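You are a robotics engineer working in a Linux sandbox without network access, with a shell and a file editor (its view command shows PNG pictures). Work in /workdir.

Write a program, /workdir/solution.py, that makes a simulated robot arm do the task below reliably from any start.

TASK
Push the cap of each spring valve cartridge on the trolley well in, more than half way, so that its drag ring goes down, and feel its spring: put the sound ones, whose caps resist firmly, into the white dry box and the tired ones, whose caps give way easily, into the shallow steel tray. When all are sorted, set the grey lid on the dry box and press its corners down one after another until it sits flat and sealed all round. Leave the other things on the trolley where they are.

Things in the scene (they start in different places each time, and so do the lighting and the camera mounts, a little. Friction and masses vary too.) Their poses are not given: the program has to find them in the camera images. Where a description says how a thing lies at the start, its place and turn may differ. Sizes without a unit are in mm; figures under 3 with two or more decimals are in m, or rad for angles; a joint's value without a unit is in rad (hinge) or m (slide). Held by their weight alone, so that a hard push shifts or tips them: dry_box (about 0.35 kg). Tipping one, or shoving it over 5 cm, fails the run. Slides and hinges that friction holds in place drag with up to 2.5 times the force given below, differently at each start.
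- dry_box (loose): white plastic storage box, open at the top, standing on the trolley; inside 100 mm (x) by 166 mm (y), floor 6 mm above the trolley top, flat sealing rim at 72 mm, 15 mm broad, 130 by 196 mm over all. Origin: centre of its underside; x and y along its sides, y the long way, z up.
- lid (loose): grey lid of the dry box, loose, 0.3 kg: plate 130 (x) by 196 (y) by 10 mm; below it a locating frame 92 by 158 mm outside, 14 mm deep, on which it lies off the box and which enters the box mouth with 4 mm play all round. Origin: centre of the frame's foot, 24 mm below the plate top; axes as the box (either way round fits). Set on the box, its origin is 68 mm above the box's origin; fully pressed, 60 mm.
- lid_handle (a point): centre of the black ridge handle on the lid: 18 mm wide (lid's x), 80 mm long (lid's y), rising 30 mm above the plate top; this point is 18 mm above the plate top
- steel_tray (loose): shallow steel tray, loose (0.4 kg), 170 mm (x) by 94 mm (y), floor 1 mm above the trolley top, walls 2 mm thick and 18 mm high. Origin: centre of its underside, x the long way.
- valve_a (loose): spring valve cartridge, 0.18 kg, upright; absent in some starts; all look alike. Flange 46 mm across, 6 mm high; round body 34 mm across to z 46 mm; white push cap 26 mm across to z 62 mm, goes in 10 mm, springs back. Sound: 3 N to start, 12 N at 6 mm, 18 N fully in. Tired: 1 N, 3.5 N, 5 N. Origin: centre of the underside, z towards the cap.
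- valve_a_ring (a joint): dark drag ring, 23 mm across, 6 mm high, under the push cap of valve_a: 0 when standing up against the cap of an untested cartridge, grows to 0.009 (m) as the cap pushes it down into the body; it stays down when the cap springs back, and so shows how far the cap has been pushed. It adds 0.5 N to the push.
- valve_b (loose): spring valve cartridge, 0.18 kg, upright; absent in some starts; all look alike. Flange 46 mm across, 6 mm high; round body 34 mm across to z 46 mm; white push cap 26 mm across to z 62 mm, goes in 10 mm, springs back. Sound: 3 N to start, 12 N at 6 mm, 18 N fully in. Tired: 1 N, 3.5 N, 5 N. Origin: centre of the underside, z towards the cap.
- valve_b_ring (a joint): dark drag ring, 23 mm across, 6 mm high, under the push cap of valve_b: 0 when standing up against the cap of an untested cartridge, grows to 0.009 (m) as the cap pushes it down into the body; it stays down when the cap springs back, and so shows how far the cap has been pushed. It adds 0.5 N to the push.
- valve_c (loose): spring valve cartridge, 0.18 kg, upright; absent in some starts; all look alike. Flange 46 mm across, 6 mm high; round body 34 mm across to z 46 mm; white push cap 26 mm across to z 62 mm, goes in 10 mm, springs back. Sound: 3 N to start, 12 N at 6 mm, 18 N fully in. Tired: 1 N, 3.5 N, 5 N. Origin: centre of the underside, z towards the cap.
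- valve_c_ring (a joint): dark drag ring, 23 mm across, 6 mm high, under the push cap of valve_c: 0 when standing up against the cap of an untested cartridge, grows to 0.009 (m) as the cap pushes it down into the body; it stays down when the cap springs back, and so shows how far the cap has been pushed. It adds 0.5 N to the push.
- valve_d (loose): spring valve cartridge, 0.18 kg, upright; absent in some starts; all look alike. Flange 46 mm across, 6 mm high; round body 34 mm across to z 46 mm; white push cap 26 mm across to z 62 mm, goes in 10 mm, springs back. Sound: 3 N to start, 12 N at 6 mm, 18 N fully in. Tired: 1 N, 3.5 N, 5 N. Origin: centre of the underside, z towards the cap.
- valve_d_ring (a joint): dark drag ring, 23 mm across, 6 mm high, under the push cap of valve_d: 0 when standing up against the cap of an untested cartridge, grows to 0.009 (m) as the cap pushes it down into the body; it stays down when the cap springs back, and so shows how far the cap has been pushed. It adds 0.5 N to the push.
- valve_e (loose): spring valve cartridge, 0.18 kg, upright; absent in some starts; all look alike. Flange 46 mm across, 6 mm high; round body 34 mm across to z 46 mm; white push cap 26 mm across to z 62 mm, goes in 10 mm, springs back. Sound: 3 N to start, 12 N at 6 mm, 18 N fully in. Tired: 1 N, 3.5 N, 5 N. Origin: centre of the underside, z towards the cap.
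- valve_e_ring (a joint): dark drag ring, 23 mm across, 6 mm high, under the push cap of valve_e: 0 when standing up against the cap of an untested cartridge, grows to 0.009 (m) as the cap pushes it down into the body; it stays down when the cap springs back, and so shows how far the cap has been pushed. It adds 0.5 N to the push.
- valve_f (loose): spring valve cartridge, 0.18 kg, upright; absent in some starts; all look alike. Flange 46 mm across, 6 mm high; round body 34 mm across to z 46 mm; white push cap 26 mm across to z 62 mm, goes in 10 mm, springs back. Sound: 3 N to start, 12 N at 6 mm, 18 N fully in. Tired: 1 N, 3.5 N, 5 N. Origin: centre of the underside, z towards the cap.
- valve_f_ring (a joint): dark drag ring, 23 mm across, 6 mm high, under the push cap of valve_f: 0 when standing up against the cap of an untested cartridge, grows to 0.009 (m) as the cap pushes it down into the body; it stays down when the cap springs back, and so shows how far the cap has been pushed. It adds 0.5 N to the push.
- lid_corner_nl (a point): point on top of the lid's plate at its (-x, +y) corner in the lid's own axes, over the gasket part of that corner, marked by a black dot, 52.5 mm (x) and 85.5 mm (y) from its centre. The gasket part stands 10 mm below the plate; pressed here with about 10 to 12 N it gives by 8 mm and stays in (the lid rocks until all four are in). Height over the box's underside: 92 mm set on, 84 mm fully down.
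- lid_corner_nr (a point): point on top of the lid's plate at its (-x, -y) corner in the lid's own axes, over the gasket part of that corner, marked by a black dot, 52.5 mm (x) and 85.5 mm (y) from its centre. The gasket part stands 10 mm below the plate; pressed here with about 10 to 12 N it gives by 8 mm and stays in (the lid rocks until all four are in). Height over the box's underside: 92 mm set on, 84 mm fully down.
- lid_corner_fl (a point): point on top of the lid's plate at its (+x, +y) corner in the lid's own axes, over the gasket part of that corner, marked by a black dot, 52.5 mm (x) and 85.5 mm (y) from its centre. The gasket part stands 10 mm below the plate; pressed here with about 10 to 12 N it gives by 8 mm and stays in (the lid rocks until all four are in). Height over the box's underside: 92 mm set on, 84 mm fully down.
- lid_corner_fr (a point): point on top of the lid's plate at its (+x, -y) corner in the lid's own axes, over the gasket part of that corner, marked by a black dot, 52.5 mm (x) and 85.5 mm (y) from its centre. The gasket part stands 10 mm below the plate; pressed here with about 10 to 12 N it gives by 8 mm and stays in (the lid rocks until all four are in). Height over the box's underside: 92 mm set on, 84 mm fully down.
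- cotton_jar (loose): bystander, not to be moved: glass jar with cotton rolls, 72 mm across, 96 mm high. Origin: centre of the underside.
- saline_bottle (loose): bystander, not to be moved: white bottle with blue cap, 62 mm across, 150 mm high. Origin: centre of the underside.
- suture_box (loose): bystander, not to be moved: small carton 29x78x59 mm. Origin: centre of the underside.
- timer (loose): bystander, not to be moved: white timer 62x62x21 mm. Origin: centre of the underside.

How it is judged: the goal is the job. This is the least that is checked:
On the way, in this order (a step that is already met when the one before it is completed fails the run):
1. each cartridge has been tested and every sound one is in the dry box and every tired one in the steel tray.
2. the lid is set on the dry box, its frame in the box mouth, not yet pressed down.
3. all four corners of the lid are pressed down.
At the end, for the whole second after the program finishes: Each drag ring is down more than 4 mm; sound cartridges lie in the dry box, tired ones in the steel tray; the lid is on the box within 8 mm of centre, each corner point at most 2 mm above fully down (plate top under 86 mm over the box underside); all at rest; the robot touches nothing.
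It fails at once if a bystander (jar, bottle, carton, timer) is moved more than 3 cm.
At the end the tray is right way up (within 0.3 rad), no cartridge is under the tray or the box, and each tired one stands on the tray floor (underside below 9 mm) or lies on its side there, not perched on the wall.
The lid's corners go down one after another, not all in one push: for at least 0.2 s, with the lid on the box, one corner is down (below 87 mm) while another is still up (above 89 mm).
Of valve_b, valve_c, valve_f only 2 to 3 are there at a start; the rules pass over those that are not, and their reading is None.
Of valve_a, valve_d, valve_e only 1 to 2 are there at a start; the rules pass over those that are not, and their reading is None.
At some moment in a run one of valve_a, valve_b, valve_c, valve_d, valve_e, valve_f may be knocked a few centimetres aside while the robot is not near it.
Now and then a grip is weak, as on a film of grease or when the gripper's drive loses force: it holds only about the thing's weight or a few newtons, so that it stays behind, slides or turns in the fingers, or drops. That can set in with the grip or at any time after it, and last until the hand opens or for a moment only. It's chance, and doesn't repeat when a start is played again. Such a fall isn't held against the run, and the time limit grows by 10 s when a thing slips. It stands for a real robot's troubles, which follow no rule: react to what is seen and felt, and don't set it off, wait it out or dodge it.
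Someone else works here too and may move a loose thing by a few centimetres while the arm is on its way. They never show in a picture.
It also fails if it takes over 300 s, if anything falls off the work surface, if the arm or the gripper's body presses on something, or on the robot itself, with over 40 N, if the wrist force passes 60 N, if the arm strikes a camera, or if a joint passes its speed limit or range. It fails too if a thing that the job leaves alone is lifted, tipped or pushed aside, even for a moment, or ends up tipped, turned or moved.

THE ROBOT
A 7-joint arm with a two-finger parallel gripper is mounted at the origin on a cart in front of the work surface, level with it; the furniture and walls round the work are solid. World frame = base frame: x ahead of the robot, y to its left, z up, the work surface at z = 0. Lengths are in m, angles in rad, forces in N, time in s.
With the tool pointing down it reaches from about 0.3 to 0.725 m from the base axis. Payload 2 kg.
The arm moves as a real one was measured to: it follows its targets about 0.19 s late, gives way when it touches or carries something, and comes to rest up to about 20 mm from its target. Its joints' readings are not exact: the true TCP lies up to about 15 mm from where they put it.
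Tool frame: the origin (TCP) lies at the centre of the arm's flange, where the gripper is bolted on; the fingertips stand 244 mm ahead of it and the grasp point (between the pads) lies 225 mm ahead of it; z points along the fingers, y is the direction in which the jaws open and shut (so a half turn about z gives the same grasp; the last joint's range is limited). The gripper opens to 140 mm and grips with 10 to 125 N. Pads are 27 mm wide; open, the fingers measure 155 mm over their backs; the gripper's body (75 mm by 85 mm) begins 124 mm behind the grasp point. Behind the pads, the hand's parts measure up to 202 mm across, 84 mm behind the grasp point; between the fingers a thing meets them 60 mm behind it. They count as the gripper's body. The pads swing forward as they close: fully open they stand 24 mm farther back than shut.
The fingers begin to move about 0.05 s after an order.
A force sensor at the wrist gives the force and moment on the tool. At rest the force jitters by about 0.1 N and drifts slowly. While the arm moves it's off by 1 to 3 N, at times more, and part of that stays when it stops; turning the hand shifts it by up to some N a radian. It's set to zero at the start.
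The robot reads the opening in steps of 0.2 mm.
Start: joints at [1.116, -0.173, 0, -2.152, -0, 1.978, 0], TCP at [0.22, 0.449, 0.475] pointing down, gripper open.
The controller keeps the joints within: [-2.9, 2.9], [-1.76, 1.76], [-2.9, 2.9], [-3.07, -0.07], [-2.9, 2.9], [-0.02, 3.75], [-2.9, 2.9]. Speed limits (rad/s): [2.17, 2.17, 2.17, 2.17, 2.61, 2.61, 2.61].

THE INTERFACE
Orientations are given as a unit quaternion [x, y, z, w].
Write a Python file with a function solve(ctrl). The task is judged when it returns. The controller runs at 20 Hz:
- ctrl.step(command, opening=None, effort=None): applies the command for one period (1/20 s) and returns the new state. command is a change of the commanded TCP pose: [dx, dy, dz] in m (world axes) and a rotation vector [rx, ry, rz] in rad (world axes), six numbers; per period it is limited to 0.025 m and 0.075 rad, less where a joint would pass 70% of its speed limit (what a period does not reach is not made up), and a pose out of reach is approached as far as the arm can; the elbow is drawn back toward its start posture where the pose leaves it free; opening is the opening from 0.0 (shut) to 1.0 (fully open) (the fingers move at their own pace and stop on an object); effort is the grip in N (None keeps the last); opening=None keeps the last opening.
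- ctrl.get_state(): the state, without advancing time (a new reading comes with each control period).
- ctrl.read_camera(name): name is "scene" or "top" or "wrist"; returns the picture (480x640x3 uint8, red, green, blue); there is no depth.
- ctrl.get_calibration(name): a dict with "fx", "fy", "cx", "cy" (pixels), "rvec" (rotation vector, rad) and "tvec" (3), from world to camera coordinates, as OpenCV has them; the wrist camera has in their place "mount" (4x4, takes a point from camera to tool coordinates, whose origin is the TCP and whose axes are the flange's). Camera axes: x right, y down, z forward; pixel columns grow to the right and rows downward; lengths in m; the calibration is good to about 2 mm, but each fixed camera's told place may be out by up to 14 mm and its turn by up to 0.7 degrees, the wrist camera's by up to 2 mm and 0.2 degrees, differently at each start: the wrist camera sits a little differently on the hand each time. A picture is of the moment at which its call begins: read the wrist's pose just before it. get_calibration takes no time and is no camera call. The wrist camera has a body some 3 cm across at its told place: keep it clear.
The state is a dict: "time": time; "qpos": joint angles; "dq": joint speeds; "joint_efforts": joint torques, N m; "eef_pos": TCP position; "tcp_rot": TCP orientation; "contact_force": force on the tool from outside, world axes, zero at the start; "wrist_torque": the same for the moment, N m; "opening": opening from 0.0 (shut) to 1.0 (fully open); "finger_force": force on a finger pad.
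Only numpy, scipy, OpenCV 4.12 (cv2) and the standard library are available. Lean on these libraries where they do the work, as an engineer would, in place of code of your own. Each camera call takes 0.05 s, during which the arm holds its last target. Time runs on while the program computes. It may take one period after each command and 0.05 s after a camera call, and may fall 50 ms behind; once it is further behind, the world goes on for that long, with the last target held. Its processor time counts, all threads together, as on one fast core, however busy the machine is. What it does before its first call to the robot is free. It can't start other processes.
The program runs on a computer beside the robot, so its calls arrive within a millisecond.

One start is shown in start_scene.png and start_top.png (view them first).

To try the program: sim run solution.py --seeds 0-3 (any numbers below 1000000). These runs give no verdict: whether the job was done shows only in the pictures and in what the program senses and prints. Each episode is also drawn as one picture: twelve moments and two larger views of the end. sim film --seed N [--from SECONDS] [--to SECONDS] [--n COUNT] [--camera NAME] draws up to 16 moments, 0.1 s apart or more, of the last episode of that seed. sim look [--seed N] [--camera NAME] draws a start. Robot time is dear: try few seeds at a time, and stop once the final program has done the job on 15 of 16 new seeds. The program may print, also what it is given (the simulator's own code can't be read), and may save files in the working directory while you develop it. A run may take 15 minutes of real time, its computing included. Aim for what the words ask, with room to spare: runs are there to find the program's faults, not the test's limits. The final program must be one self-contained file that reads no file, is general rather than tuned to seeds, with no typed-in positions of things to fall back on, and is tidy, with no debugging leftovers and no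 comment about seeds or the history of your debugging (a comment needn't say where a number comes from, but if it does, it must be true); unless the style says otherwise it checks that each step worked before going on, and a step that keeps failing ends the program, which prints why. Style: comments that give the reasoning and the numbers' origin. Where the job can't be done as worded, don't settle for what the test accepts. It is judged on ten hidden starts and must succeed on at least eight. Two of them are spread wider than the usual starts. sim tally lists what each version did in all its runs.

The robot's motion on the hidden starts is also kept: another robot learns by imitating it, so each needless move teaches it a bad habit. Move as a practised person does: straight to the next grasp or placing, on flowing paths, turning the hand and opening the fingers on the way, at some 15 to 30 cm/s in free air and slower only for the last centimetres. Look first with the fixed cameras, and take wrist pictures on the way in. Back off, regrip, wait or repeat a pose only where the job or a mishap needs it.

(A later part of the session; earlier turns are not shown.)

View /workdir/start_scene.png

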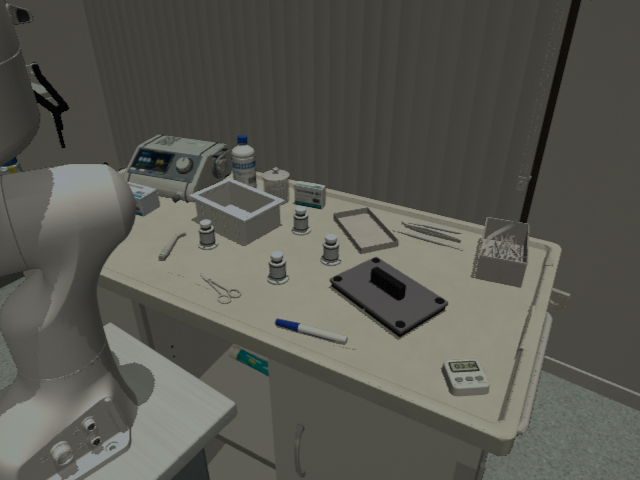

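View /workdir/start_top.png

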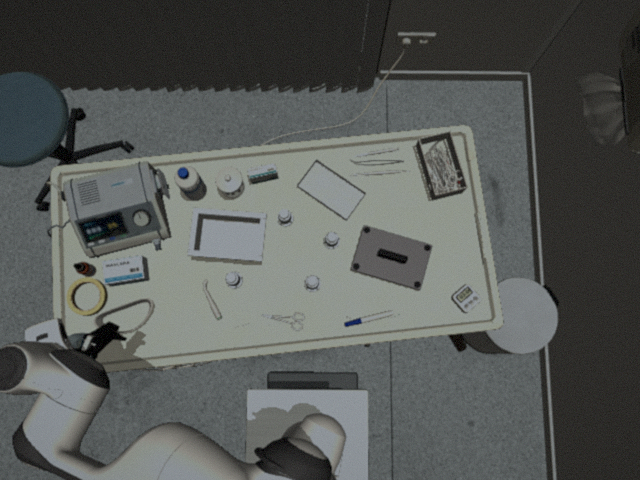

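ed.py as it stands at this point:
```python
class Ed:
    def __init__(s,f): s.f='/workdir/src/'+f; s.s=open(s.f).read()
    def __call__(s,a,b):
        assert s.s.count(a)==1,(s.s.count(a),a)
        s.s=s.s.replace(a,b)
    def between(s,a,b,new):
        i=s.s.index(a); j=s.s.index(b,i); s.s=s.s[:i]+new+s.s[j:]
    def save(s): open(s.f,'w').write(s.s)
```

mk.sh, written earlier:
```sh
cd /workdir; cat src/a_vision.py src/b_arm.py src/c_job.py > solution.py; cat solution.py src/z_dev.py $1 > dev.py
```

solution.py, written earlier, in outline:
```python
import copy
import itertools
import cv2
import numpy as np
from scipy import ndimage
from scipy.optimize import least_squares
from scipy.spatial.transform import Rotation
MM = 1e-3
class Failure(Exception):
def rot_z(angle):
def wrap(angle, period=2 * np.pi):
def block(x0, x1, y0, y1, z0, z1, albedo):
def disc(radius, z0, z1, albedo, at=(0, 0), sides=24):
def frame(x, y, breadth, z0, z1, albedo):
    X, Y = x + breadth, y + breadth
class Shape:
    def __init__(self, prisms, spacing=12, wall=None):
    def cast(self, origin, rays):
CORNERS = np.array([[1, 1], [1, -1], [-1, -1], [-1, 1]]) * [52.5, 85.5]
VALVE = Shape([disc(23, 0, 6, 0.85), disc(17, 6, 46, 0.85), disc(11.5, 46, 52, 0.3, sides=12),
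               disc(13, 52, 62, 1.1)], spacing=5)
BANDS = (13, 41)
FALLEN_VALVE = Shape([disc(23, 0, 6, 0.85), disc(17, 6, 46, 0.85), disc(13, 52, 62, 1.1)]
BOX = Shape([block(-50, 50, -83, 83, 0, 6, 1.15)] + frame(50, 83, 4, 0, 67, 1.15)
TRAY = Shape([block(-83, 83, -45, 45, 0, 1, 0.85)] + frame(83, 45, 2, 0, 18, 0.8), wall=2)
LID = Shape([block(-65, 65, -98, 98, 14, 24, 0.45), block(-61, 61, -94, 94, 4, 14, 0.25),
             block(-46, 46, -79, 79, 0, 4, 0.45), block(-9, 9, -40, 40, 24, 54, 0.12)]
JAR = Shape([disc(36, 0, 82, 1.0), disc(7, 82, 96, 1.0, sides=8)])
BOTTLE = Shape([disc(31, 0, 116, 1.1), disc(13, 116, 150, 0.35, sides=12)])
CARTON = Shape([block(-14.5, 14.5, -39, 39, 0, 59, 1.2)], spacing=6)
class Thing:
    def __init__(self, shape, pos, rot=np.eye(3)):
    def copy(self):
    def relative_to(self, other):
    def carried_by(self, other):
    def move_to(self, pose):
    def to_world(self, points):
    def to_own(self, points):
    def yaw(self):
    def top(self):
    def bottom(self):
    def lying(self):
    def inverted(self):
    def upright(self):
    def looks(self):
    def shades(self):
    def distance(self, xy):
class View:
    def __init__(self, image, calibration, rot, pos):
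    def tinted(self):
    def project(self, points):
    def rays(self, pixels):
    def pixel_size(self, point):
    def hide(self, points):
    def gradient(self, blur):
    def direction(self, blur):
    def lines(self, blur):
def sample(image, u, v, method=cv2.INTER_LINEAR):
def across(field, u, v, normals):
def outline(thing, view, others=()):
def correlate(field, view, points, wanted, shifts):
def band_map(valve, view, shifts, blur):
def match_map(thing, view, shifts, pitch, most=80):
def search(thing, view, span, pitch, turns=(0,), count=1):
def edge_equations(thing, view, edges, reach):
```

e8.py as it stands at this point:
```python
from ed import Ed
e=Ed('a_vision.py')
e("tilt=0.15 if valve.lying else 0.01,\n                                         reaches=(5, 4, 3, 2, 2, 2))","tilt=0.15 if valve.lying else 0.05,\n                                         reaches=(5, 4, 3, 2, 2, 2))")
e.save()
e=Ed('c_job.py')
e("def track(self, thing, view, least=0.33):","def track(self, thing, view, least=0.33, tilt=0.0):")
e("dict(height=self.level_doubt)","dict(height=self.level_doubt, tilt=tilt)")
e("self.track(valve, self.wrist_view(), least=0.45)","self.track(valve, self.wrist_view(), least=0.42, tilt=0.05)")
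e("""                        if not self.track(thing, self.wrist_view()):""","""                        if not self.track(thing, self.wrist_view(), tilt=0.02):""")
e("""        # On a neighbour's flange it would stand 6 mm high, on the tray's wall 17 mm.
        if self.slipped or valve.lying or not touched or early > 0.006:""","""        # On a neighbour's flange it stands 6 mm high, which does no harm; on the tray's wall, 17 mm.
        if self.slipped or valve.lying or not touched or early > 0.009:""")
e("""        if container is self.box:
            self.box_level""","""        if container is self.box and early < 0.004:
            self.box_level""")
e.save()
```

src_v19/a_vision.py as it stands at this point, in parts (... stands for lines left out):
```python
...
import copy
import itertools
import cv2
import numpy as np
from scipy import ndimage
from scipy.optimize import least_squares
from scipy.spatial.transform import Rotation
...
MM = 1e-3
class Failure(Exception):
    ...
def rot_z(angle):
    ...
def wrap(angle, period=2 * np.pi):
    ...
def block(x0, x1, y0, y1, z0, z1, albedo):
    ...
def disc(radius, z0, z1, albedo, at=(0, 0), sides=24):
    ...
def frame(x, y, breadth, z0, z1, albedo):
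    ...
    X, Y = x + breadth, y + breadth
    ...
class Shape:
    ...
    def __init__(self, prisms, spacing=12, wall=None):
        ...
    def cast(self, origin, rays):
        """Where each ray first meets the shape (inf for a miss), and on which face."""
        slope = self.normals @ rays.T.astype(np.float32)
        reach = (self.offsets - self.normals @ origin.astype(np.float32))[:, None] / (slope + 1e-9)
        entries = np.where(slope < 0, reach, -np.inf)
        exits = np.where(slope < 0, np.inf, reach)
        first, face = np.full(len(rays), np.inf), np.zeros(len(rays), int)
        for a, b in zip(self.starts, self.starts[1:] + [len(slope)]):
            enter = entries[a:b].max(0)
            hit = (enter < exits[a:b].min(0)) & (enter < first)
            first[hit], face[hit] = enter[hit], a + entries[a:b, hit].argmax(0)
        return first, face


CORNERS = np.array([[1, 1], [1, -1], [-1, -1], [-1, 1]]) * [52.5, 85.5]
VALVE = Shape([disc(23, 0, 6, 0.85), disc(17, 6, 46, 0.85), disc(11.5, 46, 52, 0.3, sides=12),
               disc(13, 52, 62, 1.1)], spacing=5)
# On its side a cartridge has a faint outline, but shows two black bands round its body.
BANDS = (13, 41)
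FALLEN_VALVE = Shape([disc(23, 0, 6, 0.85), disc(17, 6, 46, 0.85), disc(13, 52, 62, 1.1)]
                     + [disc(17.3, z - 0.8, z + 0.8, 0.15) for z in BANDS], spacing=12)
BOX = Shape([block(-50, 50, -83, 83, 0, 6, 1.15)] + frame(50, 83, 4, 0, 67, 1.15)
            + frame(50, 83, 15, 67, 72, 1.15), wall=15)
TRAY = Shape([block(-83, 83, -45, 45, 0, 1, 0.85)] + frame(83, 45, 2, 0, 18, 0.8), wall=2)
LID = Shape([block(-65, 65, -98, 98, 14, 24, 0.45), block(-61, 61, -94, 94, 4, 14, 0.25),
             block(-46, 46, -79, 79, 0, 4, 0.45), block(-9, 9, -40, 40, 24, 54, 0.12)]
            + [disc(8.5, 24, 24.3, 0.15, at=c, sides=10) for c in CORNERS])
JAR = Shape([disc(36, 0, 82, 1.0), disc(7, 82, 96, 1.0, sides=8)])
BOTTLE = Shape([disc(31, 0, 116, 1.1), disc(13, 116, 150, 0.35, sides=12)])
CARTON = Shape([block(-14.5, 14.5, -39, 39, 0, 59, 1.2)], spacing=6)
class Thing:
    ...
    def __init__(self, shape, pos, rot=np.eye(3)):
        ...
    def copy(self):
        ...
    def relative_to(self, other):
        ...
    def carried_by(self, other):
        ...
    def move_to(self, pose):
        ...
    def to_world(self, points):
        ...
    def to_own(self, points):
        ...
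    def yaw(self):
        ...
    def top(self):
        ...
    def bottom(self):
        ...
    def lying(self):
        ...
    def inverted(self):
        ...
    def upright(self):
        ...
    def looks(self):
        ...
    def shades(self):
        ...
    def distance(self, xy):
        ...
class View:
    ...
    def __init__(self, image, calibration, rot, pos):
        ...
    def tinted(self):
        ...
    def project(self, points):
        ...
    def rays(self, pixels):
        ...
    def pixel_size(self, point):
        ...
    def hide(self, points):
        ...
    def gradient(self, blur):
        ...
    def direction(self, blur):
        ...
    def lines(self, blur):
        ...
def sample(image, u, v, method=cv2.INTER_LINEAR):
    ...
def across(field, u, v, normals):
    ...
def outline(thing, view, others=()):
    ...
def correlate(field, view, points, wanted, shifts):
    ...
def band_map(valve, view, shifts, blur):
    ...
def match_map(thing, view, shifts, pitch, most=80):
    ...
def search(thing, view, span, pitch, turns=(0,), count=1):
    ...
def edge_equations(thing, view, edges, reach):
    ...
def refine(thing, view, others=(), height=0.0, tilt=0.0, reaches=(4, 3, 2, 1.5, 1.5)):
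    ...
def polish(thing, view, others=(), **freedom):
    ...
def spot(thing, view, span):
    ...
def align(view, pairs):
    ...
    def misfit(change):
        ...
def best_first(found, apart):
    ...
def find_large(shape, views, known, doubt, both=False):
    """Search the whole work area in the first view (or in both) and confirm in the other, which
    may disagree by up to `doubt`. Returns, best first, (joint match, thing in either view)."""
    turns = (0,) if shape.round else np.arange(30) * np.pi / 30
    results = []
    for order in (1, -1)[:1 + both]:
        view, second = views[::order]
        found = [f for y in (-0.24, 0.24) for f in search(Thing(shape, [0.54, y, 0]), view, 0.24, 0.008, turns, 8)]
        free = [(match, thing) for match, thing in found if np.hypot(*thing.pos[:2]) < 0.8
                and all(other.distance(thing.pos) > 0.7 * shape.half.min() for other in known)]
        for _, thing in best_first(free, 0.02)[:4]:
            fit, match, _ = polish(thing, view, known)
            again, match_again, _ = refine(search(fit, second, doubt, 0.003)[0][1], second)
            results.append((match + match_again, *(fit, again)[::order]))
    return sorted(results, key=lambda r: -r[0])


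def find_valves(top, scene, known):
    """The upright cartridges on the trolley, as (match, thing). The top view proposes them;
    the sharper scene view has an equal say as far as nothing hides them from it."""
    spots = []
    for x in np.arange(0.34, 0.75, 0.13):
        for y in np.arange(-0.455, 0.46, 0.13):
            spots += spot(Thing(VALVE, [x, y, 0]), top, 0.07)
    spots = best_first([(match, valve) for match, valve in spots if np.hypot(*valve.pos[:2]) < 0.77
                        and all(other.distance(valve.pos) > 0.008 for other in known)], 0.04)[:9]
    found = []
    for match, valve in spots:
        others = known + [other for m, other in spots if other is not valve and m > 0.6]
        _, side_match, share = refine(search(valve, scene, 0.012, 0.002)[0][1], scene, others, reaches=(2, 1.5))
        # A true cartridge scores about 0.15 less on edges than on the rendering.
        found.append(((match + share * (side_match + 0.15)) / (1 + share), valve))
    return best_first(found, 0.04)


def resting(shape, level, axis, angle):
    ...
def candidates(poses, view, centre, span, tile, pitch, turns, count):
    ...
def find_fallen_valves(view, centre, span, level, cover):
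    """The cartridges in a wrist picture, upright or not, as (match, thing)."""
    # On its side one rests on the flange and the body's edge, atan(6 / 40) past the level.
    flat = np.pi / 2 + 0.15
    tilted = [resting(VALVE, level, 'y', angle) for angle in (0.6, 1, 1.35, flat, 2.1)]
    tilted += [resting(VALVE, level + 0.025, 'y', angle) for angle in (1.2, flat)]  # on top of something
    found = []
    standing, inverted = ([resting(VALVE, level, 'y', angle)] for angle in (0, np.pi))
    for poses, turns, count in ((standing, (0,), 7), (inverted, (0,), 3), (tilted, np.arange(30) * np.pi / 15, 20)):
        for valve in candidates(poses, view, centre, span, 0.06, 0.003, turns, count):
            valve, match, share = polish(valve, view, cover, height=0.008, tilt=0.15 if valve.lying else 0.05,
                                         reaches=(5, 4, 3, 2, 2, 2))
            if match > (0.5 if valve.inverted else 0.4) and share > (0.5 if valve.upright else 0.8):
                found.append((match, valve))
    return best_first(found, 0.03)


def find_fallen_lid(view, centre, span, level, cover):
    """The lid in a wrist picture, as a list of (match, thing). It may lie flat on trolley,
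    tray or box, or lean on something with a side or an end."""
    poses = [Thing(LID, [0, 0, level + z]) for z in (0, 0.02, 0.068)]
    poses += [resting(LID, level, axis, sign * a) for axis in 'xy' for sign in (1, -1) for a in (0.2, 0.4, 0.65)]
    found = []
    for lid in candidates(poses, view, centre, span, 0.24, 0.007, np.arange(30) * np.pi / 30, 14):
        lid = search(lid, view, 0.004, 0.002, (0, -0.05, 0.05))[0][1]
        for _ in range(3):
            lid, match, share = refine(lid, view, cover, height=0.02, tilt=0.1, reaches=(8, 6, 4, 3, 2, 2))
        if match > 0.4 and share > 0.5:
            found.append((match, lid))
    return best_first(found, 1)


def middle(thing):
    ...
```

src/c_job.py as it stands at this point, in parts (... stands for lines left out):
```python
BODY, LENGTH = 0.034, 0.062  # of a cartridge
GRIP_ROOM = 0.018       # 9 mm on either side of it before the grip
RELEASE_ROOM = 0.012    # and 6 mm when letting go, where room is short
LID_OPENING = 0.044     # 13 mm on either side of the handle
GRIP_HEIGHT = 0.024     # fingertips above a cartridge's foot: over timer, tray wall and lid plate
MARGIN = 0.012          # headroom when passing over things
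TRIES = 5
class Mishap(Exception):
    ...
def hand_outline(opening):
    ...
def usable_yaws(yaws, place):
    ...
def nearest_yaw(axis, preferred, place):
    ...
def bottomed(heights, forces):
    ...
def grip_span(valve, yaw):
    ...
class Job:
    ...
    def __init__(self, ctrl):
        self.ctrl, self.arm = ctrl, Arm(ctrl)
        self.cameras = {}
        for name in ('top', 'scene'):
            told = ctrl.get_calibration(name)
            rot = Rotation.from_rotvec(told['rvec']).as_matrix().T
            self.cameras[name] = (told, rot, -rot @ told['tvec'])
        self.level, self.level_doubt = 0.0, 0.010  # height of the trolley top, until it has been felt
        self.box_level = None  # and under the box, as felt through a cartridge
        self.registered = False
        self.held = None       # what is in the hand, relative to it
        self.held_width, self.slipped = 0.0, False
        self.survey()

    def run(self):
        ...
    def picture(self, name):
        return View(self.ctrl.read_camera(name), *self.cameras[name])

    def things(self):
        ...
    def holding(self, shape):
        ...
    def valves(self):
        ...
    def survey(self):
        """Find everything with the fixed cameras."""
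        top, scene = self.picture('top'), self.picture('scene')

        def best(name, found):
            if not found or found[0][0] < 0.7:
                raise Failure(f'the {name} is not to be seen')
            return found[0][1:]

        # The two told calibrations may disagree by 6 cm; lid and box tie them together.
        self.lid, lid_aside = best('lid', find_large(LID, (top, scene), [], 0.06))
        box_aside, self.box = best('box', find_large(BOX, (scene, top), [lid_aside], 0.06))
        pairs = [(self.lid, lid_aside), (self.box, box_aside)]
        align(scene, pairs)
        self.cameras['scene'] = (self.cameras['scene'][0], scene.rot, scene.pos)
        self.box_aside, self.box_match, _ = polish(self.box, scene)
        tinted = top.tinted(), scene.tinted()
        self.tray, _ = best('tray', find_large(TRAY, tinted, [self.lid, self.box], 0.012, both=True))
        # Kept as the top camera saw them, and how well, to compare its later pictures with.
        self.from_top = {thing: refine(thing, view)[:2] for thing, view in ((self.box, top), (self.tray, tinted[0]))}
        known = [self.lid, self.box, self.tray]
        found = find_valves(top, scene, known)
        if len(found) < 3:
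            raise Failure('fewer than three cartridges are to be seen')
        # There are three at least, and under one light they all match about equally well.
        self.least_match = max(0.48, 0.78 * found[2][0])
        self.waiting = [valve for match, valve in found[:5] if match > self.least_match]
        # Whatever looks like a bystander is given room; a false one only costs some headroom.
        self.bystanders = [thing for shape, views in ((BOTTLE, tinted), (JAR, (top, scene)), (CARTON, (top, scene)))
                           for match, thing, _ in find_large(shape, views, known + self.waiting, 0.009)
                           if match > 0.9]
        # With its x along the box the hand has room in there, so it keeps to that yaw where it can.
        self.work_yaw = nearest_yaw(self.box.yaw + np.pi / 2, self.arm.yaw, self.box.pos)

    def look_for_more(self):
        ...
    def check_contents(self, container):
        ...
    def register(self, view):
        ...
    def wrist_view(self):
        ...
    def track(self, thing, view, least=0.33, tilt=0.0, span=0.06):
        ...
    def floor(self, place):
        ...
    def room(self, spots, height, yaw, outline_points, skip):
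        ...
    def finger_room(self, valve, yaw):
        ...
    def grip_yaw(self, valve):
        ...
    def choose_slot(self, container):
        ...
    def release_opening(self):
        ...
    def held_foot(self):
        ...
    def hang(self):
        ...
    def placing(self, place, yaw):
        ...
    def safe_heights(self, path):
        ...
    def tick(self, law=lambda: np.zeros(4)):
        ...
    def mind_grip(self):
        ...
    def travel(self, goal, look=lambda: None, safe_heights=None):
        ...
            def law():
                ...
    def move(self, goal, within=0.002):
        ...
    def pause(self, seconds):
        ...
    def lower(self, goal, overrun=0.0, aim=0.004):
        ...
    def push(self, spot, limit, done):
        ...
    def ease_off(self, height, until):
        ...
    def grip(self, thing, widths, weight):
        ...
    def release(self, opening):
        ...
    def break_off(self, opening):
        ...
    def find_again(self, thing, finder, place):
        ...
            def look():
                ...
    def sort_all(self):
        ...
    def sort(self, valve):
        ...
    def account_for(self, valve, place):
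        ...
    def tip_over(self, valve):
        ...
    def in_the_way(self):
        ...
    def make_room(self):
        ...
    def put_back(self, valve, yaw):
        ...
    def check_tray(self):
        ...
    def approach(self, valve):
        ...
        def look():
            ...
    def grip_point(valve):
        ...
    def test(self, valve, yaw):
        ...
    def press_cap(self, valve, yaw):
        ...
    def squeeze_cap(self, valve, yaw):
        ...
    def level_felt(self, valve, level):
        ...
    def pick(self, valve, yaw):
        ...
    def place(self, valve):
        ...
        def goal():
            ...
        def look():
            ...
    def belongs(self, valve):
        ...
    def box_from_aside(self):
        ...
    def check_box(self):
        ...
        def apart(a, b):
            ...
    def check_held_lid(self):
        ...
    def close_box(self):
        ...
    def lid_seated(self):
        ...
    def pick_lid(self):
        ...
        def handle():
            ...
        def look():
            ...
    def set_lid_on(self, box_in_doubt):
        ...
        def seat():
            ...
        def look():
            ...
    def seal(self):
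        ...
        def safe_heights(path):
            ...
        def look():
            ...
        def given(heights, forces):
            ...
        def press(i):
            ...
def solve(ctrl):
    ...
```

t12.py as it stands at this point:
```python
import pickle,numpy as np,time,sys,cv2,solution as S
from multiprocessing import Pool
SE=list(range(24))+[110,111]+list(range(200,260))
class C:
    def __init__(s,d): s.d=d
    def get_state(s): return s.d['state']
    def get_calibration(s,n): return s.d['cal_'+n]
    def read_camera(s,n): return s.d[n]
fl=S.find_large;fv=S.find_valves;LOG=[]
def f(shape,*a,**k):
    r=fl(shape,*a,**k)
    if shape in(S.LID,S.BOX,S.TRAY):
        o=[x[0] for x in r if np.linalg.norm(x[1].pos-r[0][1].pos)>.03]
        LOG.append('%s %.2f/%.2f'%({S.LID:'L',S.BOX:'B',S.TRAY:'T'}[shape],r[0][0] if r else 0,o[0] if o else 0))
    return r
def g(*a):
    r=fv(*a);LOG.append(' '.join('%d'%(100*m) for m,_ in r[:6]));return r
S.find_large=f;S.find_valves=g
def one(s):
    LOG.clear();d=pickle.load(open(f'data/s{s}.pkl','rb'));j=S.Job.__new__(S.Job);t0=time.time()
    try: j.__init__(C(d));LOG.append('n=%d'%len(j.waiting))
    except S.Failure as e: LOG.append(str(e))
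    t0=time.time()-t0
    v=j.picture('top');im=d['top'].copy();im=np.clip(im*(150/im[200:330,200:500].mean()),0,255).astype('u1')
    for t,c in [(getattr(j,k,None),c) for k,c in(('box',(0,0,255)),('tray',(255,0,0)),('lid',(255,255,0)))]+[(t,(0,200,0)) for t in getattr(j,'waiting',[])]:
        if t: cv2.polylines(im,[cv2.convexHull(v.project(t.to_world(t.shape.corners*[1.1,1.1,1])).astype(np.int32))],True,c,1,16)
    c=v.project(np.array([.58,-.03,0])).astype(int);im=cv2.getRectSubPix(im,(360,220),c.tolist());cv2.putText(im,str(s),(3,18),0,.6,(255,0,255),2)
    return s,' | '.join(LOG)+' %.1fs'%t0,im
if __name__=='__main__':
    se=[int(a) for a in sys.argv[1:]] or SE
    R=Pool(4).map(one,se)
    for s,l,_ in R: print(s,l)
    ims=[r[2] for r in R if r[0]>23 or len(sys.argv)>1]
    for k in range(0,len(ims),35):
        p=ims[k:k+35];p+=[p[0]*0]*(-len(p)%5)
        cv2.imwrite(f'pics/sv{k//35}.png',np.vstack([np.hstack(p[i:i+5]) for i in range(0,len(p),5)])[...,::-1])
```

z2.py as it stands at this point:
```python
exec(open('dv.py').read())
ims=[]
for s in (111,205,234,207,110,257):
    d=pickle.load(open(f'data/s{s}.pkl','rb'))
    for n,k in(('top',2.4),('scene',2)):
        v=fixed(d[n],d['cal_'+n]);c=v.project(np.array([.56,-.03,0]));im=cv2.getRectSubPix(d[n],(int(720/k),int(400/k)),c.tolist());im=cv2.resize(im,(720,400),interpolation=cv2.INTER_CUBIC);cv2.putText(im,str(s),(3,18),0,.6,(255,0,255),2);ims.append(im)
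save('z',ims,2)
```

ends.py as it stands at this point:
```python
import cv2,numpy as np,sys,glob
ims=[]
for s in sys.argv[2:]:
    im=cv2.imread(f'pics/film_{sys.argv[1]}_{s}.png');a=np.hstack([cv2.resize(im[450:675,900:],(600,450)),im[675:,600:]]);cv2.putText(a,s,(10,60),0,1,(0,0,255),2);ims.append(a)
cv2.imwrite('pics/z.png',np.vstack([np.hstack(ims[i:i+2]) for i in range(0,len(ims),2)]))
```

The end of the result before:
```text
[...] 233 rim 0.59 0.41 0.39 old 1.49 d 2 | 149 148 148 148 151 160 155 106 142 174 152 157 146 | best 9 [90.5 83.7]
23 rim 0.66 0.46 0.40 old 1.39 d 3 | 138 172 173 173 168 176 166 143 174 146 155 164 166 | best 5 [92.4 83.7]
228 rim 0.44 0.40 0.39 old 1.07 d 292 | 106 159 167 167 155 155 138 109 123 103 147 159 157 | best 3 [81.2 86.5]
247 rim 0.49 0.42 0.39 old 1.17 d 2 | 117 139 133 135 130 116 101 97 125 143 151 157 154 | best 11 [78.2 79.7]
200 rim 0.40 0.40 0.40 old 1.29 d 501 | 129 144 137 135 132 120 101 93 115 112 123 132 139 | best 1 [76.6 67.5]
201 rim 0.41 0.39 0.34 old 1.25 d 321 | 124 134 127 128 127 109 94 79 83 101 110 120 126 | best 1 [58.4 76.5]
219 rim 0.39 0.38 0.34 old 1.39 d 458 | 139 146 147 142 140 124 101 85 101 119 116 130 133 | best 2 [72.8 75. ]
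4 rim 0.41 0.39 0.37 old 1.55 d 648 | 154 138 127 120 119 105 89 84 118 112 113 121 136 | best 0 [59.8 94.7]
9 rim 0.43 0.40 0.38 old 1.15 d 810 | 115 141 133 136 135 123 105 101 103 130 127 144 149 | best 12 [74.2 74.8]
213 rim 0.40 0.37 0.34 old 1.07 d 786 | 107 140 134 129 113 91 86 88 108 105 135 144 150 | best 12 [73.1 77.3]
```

```bash
cd /workdir; cat > e14.py <<'E'
from ed import Ed
e=Ed('a_vision.py')
e("TRAY = Shape(","RIM = Shape(frame(50, 83, 15, 70, 72, 1.6))  # all that shows of the box under any low lamp\nTRAY = Shape(")
e("def find_valves(",'''def find_box(top, scene, lid, lid_aside):
    """The box's deep shadows tell where the lamp is, so the two are found together. Returns the
    joint match, the box in either view, and the lamp."""
    def under(lamp, thing, view, **options):
        view.lamp = lamp
        return refine(thing, view, **options)

    rims = [f for y in (-0.24, 0.24) for f in search(Thing(RIM, [0.54, y, 0]), top, 0.24, 0.006, HALF_TURN, 4)]
    guesses = [(match, box) for match, _, box in find_large(BOX, (scene, top), [lid_aside], 0.06)[:1]]
    guesses += best_first([(match, rim) for match, rim in rims if lid.distance(rim.pos) > 0.04], 0.02)[:2]
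    results = []
    for _, guess in best_first(guesses, 0.01):
        box = Thing(BOX, guess.pos, guess.rot)
        top.lamp = scene.lamp = max(LAMPS[::2], key=lambda lamp: under(lamp, box, top, reaches=(2,))[1])
        box, match, _ = polish(box, top)
        aside = search(Thing(BOX, box.pos + lid_aside.pos - lid.pos, box.rot), scene, 0.04, 0.003)[0][1]
        aside, side_match, _ = refine(aside, scene)
        results.append((match + side_match, box, aside))
    _, box, aside = max(results, key=lambda r: r[0])
    lamp = max(LAMPS, key=lambda lamp: sum(under(lamp, *pair, reaches=(2,))[1] for pair in ((box, top), (aside, scene))))
    (box, match, _), (aside, side_match, _) = under(lamp, box, top), under(lamp, aside, scene)
    return match + side_match, box, aside, lamp


def find_valves(''')
e("MM = 1e-3\n","MM = 1e-3\nHALF_TURN = np.arange(30) * np.pi / 30  # the yaws at which an oblong thing is looked for\n")
e("turns = (0,) if shape.round else np.arange(30) * np.pi / 30","turns = (0,) if shape.round else HALF_TURN")
e("0.007, np.arange(30) * np.pi / 30, 14)","0.007, HALF_TURN, 14)")
e("(tilted, np.arange(30) * np.pi / 15, 20)","(tilted, 2 * HALF_TURN, 20)")
e.save()
e=Ed('c_job.py')
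e("""        box_aside, self.box = best('box', find_large(BOX, (scene, top), [lid_aside], 0.06))
""","""        self.box, box_aside, self.lamp = best('box', [find_box(top, scene, self.lid, lid_aside)])
""")
e("*self.cameras[name])","*self.cameras[name], self.lamp)")
e("        self.registered = False\n","        self.lamp, self.registered = OVERHEAD, False\n")
e.save()
E
python3 e14.py; sh mk.sh; python3 - <<'E'
s=open('/workdir/t12.py').read()
s=s.replace("if shape in(S.LID,S.BOX,S.TRAY)","if shape is S.TRAY").replace("S.find_large=f;","fb=S.find_box\ndef h(*a):\n    r=fb(*a);LOG.append('B %.2f %s'%(r[0],r[3][:2].round(1)));return r\nS.find_box=h;S.find_large=f;")
open('/workdir/t12.py','w').write(s)
E
OMP_NUM_THREADS=1 OPENBLAS_NUM_THREADS=1 python3 t12.py
```

```text
0 B 1.69 [ 0.9 -0.5] | T 1.29/0.85 | 67 61 61 | n=3 1.6s
1 B 1.71 [1. 0.] | T 1.43/0.85 |  | fewer than three cartridges are to be seen 1.3s
2 B 1.57 [0.9 0.5] | T 1.41/0.60 | 64 35 35 | n=1 1.5s
3 B 1.61 [-0.5  0.9] | T 1.23/0.69 | 57 52 | fewer than three cartridges are to be seen 1.3s
4 B 1.54 [0. 0.] | T 1.11/0.77 | 83 81 70 50 41 | n=3 1.5s
5 B 1.55 [0. 0.] | T 1.50/0.84 | 77 76 72 47 45 40 | n=3 1.4s
6 B 1.45 [ 0.9 -0.5] | T 1.11/0.89 | 63 61 60 58 57 | n=5 1.6s
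7 B 1.62 [0. 0.] | T 1.23/0.64 | 79 78 77 75 75 43 | n=5 1.4s
8 B 1.42 [0.9 0.5] | T 1.48/0.87 | 65 63 34 34 | n=2 1.5s
9 B 1.49 [ 0.9 -0.5] | T 1.31/1.16 | 68 67 64 50 | n=4 1.5s
10 B 1.48 [ 0.9 -0.5] | T 1.46/0.79 | 59 | fewer than three cartridges are to be seen 1.4s
11 B 1.36 [ 0.9 -0.5] | T 1.45/0.93 | 62 | fewer than three cartridges are to be seen 1.3s
12 B 1.72 [0.9 0.5] | T 1.38/0.74 | 64 62 62 54 41 36 | n=4 1.5s
13 B 1.56 [0.9 0.5] | T 1.14/0.52 | 59 36 33 | n=1 1.5s
14 B 1.66 [-0.5 -0.9] | T 1.38/0.69 | 59 56 53 53 | n=4 1.5s
15 B 1.61 [0. 0.] | T 1.38/0.82 | 81 79 76 74 | n=4 1.4s
16 B 1.40 [ 0.9 -0.5] | T 1.26/0.80 | 68 67 66 63 59 | n=5 1.5s
17 B 1.69 [1. 0.] | T 1.16/0.78 | 73 68 64 49 | n=3 1.6s
18 B 1.63 [0. 0.] | T 1.38/0.68 | 78 78 77 76 45 | n=4 1.4s
19 B 1.73 [-0.5 -0.9] | T 1.28/0.78 | 74 72 68 68 65 | n=5 1.5s
20 B 1.42 [ 0.9 -0.5] | T 1.15/0.60 | 69 68 62 55 | n=4 1.5s
21 B 1.47 [0. 1.] | T 1.13/0.67 | 33 | fewer than three cartridges are to be seen 1.3s
22 B 1.24 [-0. -1.] | T 1.36/0.83 | 58 57 55 53 43 | n=4 1.5s
23 B 1.75 [-0.9 -0.5] | T 1.20/0.62 | 51 | fewer than three cartridges are to be seen 1.3s
110 B 1.77 [0.5 0.9] | T 1.29/0.81 | 75 73 68 67 | n=4 1.6s
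111 B 1.64 [-0.9  0.5] | T 1.33/0.61 | 62 52 37 | n=2 1.6s
200 B 1.43 [1. 0.] | T 1.28/0.81 | 65 65 | fewer than three cartridges are to be seen 1.5s
201 B 1.34 [1. 0.] | T 1.35/0.72 | 33 | fewer than three cartridges are to be seen 1.3s
202 B 1.56 [ 0.9 -0.5] | T 1.40/0.88 | 63 62 61 59 | n=4 1.5s
203 B 1.55 [-0.5  0.9] | T 1.33/0.78 | 62 | fewer than three cartridges are to be seen 1.2s
204 B 1.56 [-0.5  0.9] | T 1.31/0.58 | 55 | fewer than three cartridges are to be seen 1.3s
205 B 1.51 [-0.9  0.5] | T 1.31/0.72 | 54 | fewer than three cartridges are to be seen 1.3s
206 B 1.69 [ 0.5 -0.9] | T 1.09/0.74 | 58 34 | fewer than three cartridges are to be seen 1.3s
207 B 1.69 [ 0.5 -0.9] | T 1.56/0.94 | 67 57 36 | n=2 1.5s
208 B 1.55 [0.5 0.9] | T 1.54/1.03 | 68 66 65 64 | n=4 1.5s
209 B 1.61 [1. 0.] | T 1.36/0.85 | 67 66 | fewer than three cartridges are to be seen 1.3s
210 B 1.49 [0. 1.] | T 1.48/0.79 | 61 51 30 | n=2 1.5s
211 B 1.64 [ 0.5 -0.9] | T 1.13/0.77 | 70 68 67 65 35 | n=4 1.5s
212 B 1.61 [ 0.9 -0.5] | T 1.43/0.78 | 67 60 | fewer than three cartridges are to be seen 1.4s
213 B 1.50 [ 0.9 -0.5] | T 1.40/0.70 | 61 60 60 | n=3 1.6s
214 B 1.23 [-0. -1.] | T 1.62/0.85 | 60 57 57 39 | n=3 1.6s
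215 B 1.70 [ 0.9 -0.5] | T 1.63/0.94 | 68 67 65 60 | n=4 1.4s
216 B 1.57 [ 0.9 -0.5] | T 1.54/0.56 | 69 61 57 53 | n=4 1.5s
217 B 1.63 [0.9 0.5] | T 1.27/0.66 | 65 63 34 34 | n=2 1.5s
218 B 1.69 [0.5 0.9] | T 1.50/1.00 | 75 74 72 62 | n=4 1.5s
219 B 1.47 [1. 0.] | T 1.30/0.84 | 70 70 63 | n=3 1.5s
220 B 1.67 [ 0.9 -0.5] | T 1.44/0.56 | 62 61 50 | n=3 1.5s
221 B 1.55 [1. 0.] | T 1.38/0.72 | 64 62 | fewer than three cartridges are to be seen 1.3s
222 B 1.54 [0. 1.] | T 1.59/0.78 | 71 68 67 63 | n=4 1.5s
223 B 1.79 [ 0.5 -0.9] | T 1.37/0.61 | 67 65 62 61 50 35 | n=5 1.5s
224 B 1.57 [0.9 0.5] | T 1.39/0.79 | 60 56 35 33 | n=2 1.5s
225 B 1.50 [0. 1.] | T 1.57/0.61 | 63 32 | fewer than three cartridges are to be seen 1.3s
226 B 1.57 [-0.5 -0.9] | T 0.93/0.89 | 65 59 57 45 36 | n=3 1.4s
227 B 1.54 [0.5 0.9] | T 1.49/0.83 | 69 61 54 33 | n=3 1.4s
228 B 1.68 [0.5 0.9] | T 1.01/0.93 | 60 59 56 55 | n=4 1.5s
229 B 1.63 [0. 0.] | T 1.07/0.63 | 71 69 67 67 65 | n=5 1.4s
230 B 1.55 [-0.5 -0.9] | T 1.30/0.87 | 56 53 48 43 33 | n=3 1.4s
231 B 1.44 [ 0.5 -0.9] | T 1.62/0.85 | 34 | fewer than three cartridges are to be seen 1.2s
232 B 1.30 [ 0.9 -0.5] | T 1.32/0.72 | 59 34 | fewer than three cartridges are to be seen 1.2s
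233 B 1.75 [-0.5 -0.9] | T 0.95/0.76 | 71 70 70 64 64 | n=5 1.4s
234 B 1.85 [-0.9 -0.5] | T 1.25/0.82 | 58 54 50 32 | n=3 1.4s
235 B 1.57 [-0.9  0.5] | T 1.27/0.57 | 66 64 64 63 | n=4 1.4s
236 B 1.55 [1. 0.] | T 1.15/0.94 |  | fewer than three cartridges are to be seen 1.3s
237 B 1.66 [0.5 0.9] | T 1.39/0.68 | 72 68 57 | n=3 1.4s
238 B 1.53 [-0.9  0.5] | T 1.11/0.63 | 65 64 64 61 | n=4 1.4s
239 B 1.61 [1. 0.] | T 1.45/0.63 | 68 61 | fewer than three cartridges are to be seen 1.2s
240 B 1.51 [ 0.9 -0.5] | T 1.36/0.68 |  | fewer than three cartridges are to be seen 1.3s
241 B 1.63 [0.5 0.9] | T 1.04/0.72 | 60 60 | fewer than three cartridges are to be seen 1.3s
242 B 1.47 [0.9 0.5] | T 1.46/0.75 | 66 36 35 | n=1 1.5s
243 B 1.48 [0.5 0.9] | T 1.38/0.83 | 65 64 63 60 | n=4 1.5s
244 B 1.54 [ 0.9 -0.5] | T 1.26/0.74 | 59 51 50 | n=3 1.4s
245 B 1.44 [0. 0.] | T 1.52/0.85 | 78 77 77 75 49 | n=4 1.3s
246 B 1.67 [0. 1.] | T 1.38/0.70 |  | fewer than three cartridges are to be seen 1.2s
247 B 1.58 [ 0.5 -0.9] | T 1.41/1.07 | 56 33 | fewer than three cartridges are to be seen 1.2s
248 B 1.64 [0.9 0.5] | T 1.34/0.76 | 37 36 | fewer than three cartridges are to be seen 1.1s
249 B 1.55 [0.9 0.5] | T 1.50/0.82 | 60 41 35 | n=1 1.3s
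250 B 1.55 [0. 0.] | T 1.62/0.92 | 77 76 76 47 33 | n=3 1.3s
251 B 1.48 [0.9 0.5] | T 1.41/0.83 | 38 33 | fewer than three cartridges are to be seen 1.2s
252 B 1.41 [ 0.9 -0.5] | T 1.38/0.73 | 59 | fewer than three cartridges are to be seen 1.3s
253 B 1.53 [-0.9  0.5] | T 1.31/0.50 | 61 53 | fewer than three cartridges are to be seen 1.2s
254 B 1.55 [0.5 0.9] | T 1.48/0.72 |  | fewer than three cartridges are to be seen 1.1s
255 B 1.49 [ 0.9 -0.5] | T 1.45/0.71 | 70 70 68 | n=3 1.4s
256 B 1.56 [1. 0.] | T 1.42/0.86 | 34 | fewer than three cartridges are to be seen 1.2s
257 B 1.71 [ 0.9 -0.5] | T 1.12/0.77 | 34 | fewer than three cartridges are to be seen 1.2s
258 B 1.64 [-0.5  0.9] | T 1.21/0.60 | 57 51 51 36 | n=3 1.3s
259 B 1.65 [ 0.9 -0.5] | T 1.43/0.73 | 58 | fewer than three cartridges are to be seen 1.1s
```

```bash
cd /workdir; export OMP_NUM_THREADS=1 OPENBLAS_NUM_THREADS=1; cat > t14.py <<'E'
import pickle,numpy as np,cv2,solution as S
from solution import *
from multiprocessing import Pool
from t12 import C,SE
def mk(cap,body,ring=.3):
    return Shape([disc(23,0,6,body),disc(17,6,46,body),disc(11.5,46,52,ring,sides=12),disc(13,52,62,cap)]+[disc(17.3,z-.8,z+.8,.15) for z in BANDS])
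SH=dict(o=(VALVE,.5),ob=(mk(1.1,.85),.5),f=(mk(1.25,1.0),.1),m=(mk(1.3,1.0),.3))
def ncc(key,pos,view,span):
    shape,k=SH[key];thing=Thing(shape,pos);core=middle(thing);centre=view.project(core).round().astype(int)
    half,reach=(int(np.ceil(size/view.pixel_size(core))) for size in(.035,span))
    steps=(np.arange(-2*half,2*half+2)-.5)/2
    depth,face=shape.cast(thing.to_own(view.pos),view.rays(np.stack(np.meshgrid(steps,steps),-1).reshape(-1,2)+centre))
    shade=np.where(np.isinf(depth),1,(shape.albedos*(1-k+k*np.maximum(shape.normals[:,2],0)))[face]).reshape(len(steps),-1).astype('f4')
    t=np.log(cv2.GaussianBlur(cv2.resize(shade,None,fx=.5,fy=.5,interpolation=cv2.INTER_AREA),(0,0),.8))
    w=cv2.getRectSubPix(view.log,(2*(half+reach)+1,)*2,centre.tolist())
    m=cv2.matchTemplate(*[cv2.GaussianBlur(a,(0,0),.6)-cv2.GaussianBlur(a,(0,0),2) for a in(w,t)],cv2.TM_CCORR_NORMED)
    out=[]
    for v,u in np.argwhere((m==ndimage.maximum_filter(m,11))):
        ray=view.rays(view.project(core[None])+[u-reach,v-reach])[0];p=view.pos+ray*(core[2]-view.pos[2])/ray[2]
        out.append((m[v,u],Thing(VALVE,pos+p-core)))
    return out
def one(s):
    d=pickle.load(open(f'data/s{s}.pkl','rb'));j=Job.__new__(Job)
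    try: j.__init__(C(d))
    except Failure: pass
    j.lamp=OVERHEAD;top,sc=j.picture('top'),j.picture('scene');known=[j.lid,j.box,j.tray]
    sp=[f for k in('o','f') for x in np.arange(.34,.75,.13) for y in np.arange(-.455,.46,.13) for f in ncc(k,np.array([x,y,0]),top,.07) if f[0]>.35]
    sp=best_first([(m,v) for m,v in sp if np.hypot(*v.pos[:2])<.77 and all(o.distance(v.pos)>.008 for o in known)],.04)[:14]
    rows=[]
    for m,v in sp:
        oth=known+[o for mm,o in sp if o is not v and mm>.6]
        _,e,sh=refine(search(v,sc,.012,.002)[0][1],sc,oth,reaches=(2,1.5))
        f=[max(x[0] for x in ncc(k,v.pos,vw,sp_)) for vw,sp_ in((top,.004),(sc,.01)) for k in SH]
        crop=np.hstack([cv2.getRectSubPix(vw.image,(36,36),vw.project(middle(v)).tolist()) for vw in(top,sc)])
        rows.append((s,v.pos,np.array(f+[e,sh]),crop))
    return rows
if __name__=='__main__':
    R=sum(Pool(4).map(one,SE),[]);pickle.dump(R,open('data/vc.pkl','wb'));print(len(R))
E
python3 t14.py; cat > t15.py <<'E'
import pickle,numpy as np,cv2
R=pickle.load(open('data/vc.pkl','rb'));F=np.array([r[2] for r in R]);sh=F[:,9]
sc=(F[:,:4].max(1)+sh*F[:,4:8].max(1))/(1+sh)
o=np.argsort(-sc);print(np.histogram(sc,np.arange(.2,.95,.05))[0])
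sel=[i for i in o if .44<sc[i]<.68][:130];ims=[]
for i in sel:
    c=R[i][3];c=cv2.resize(np.clip(c*(140/c.mean()),0,255).astype('u1'),(180,90),interpolation=cv2.INTER_CUBIC);c=np.vstack([c,np.zeros((30,180,3),'u1')])
    cv2.putText(c,'%d #%d %.2f sh%.1f'%(R[i][0],i,sc[i],sh[i]),(0,102),0,.42,(255,255,0));cv2.putText(c,' '.join('%d'%(100*x) for x in F[i,:9]),(0,116),0,.38,(255,255,255));ims.append(c)
ims+=[ims[0]*0]*(-len(ims)%10)
cv2.imwrite('pics/z.png',np.vstack([np.hstack(ims[i:i+10]) for i in range(0,len(ims),10)])[...,::-1])
E
python3 t15.py
```

View /workdir/pics/z.png

```text
1066
[ 73 288 229 100  28   1   6  13  23  56  93 104  50   1]
```

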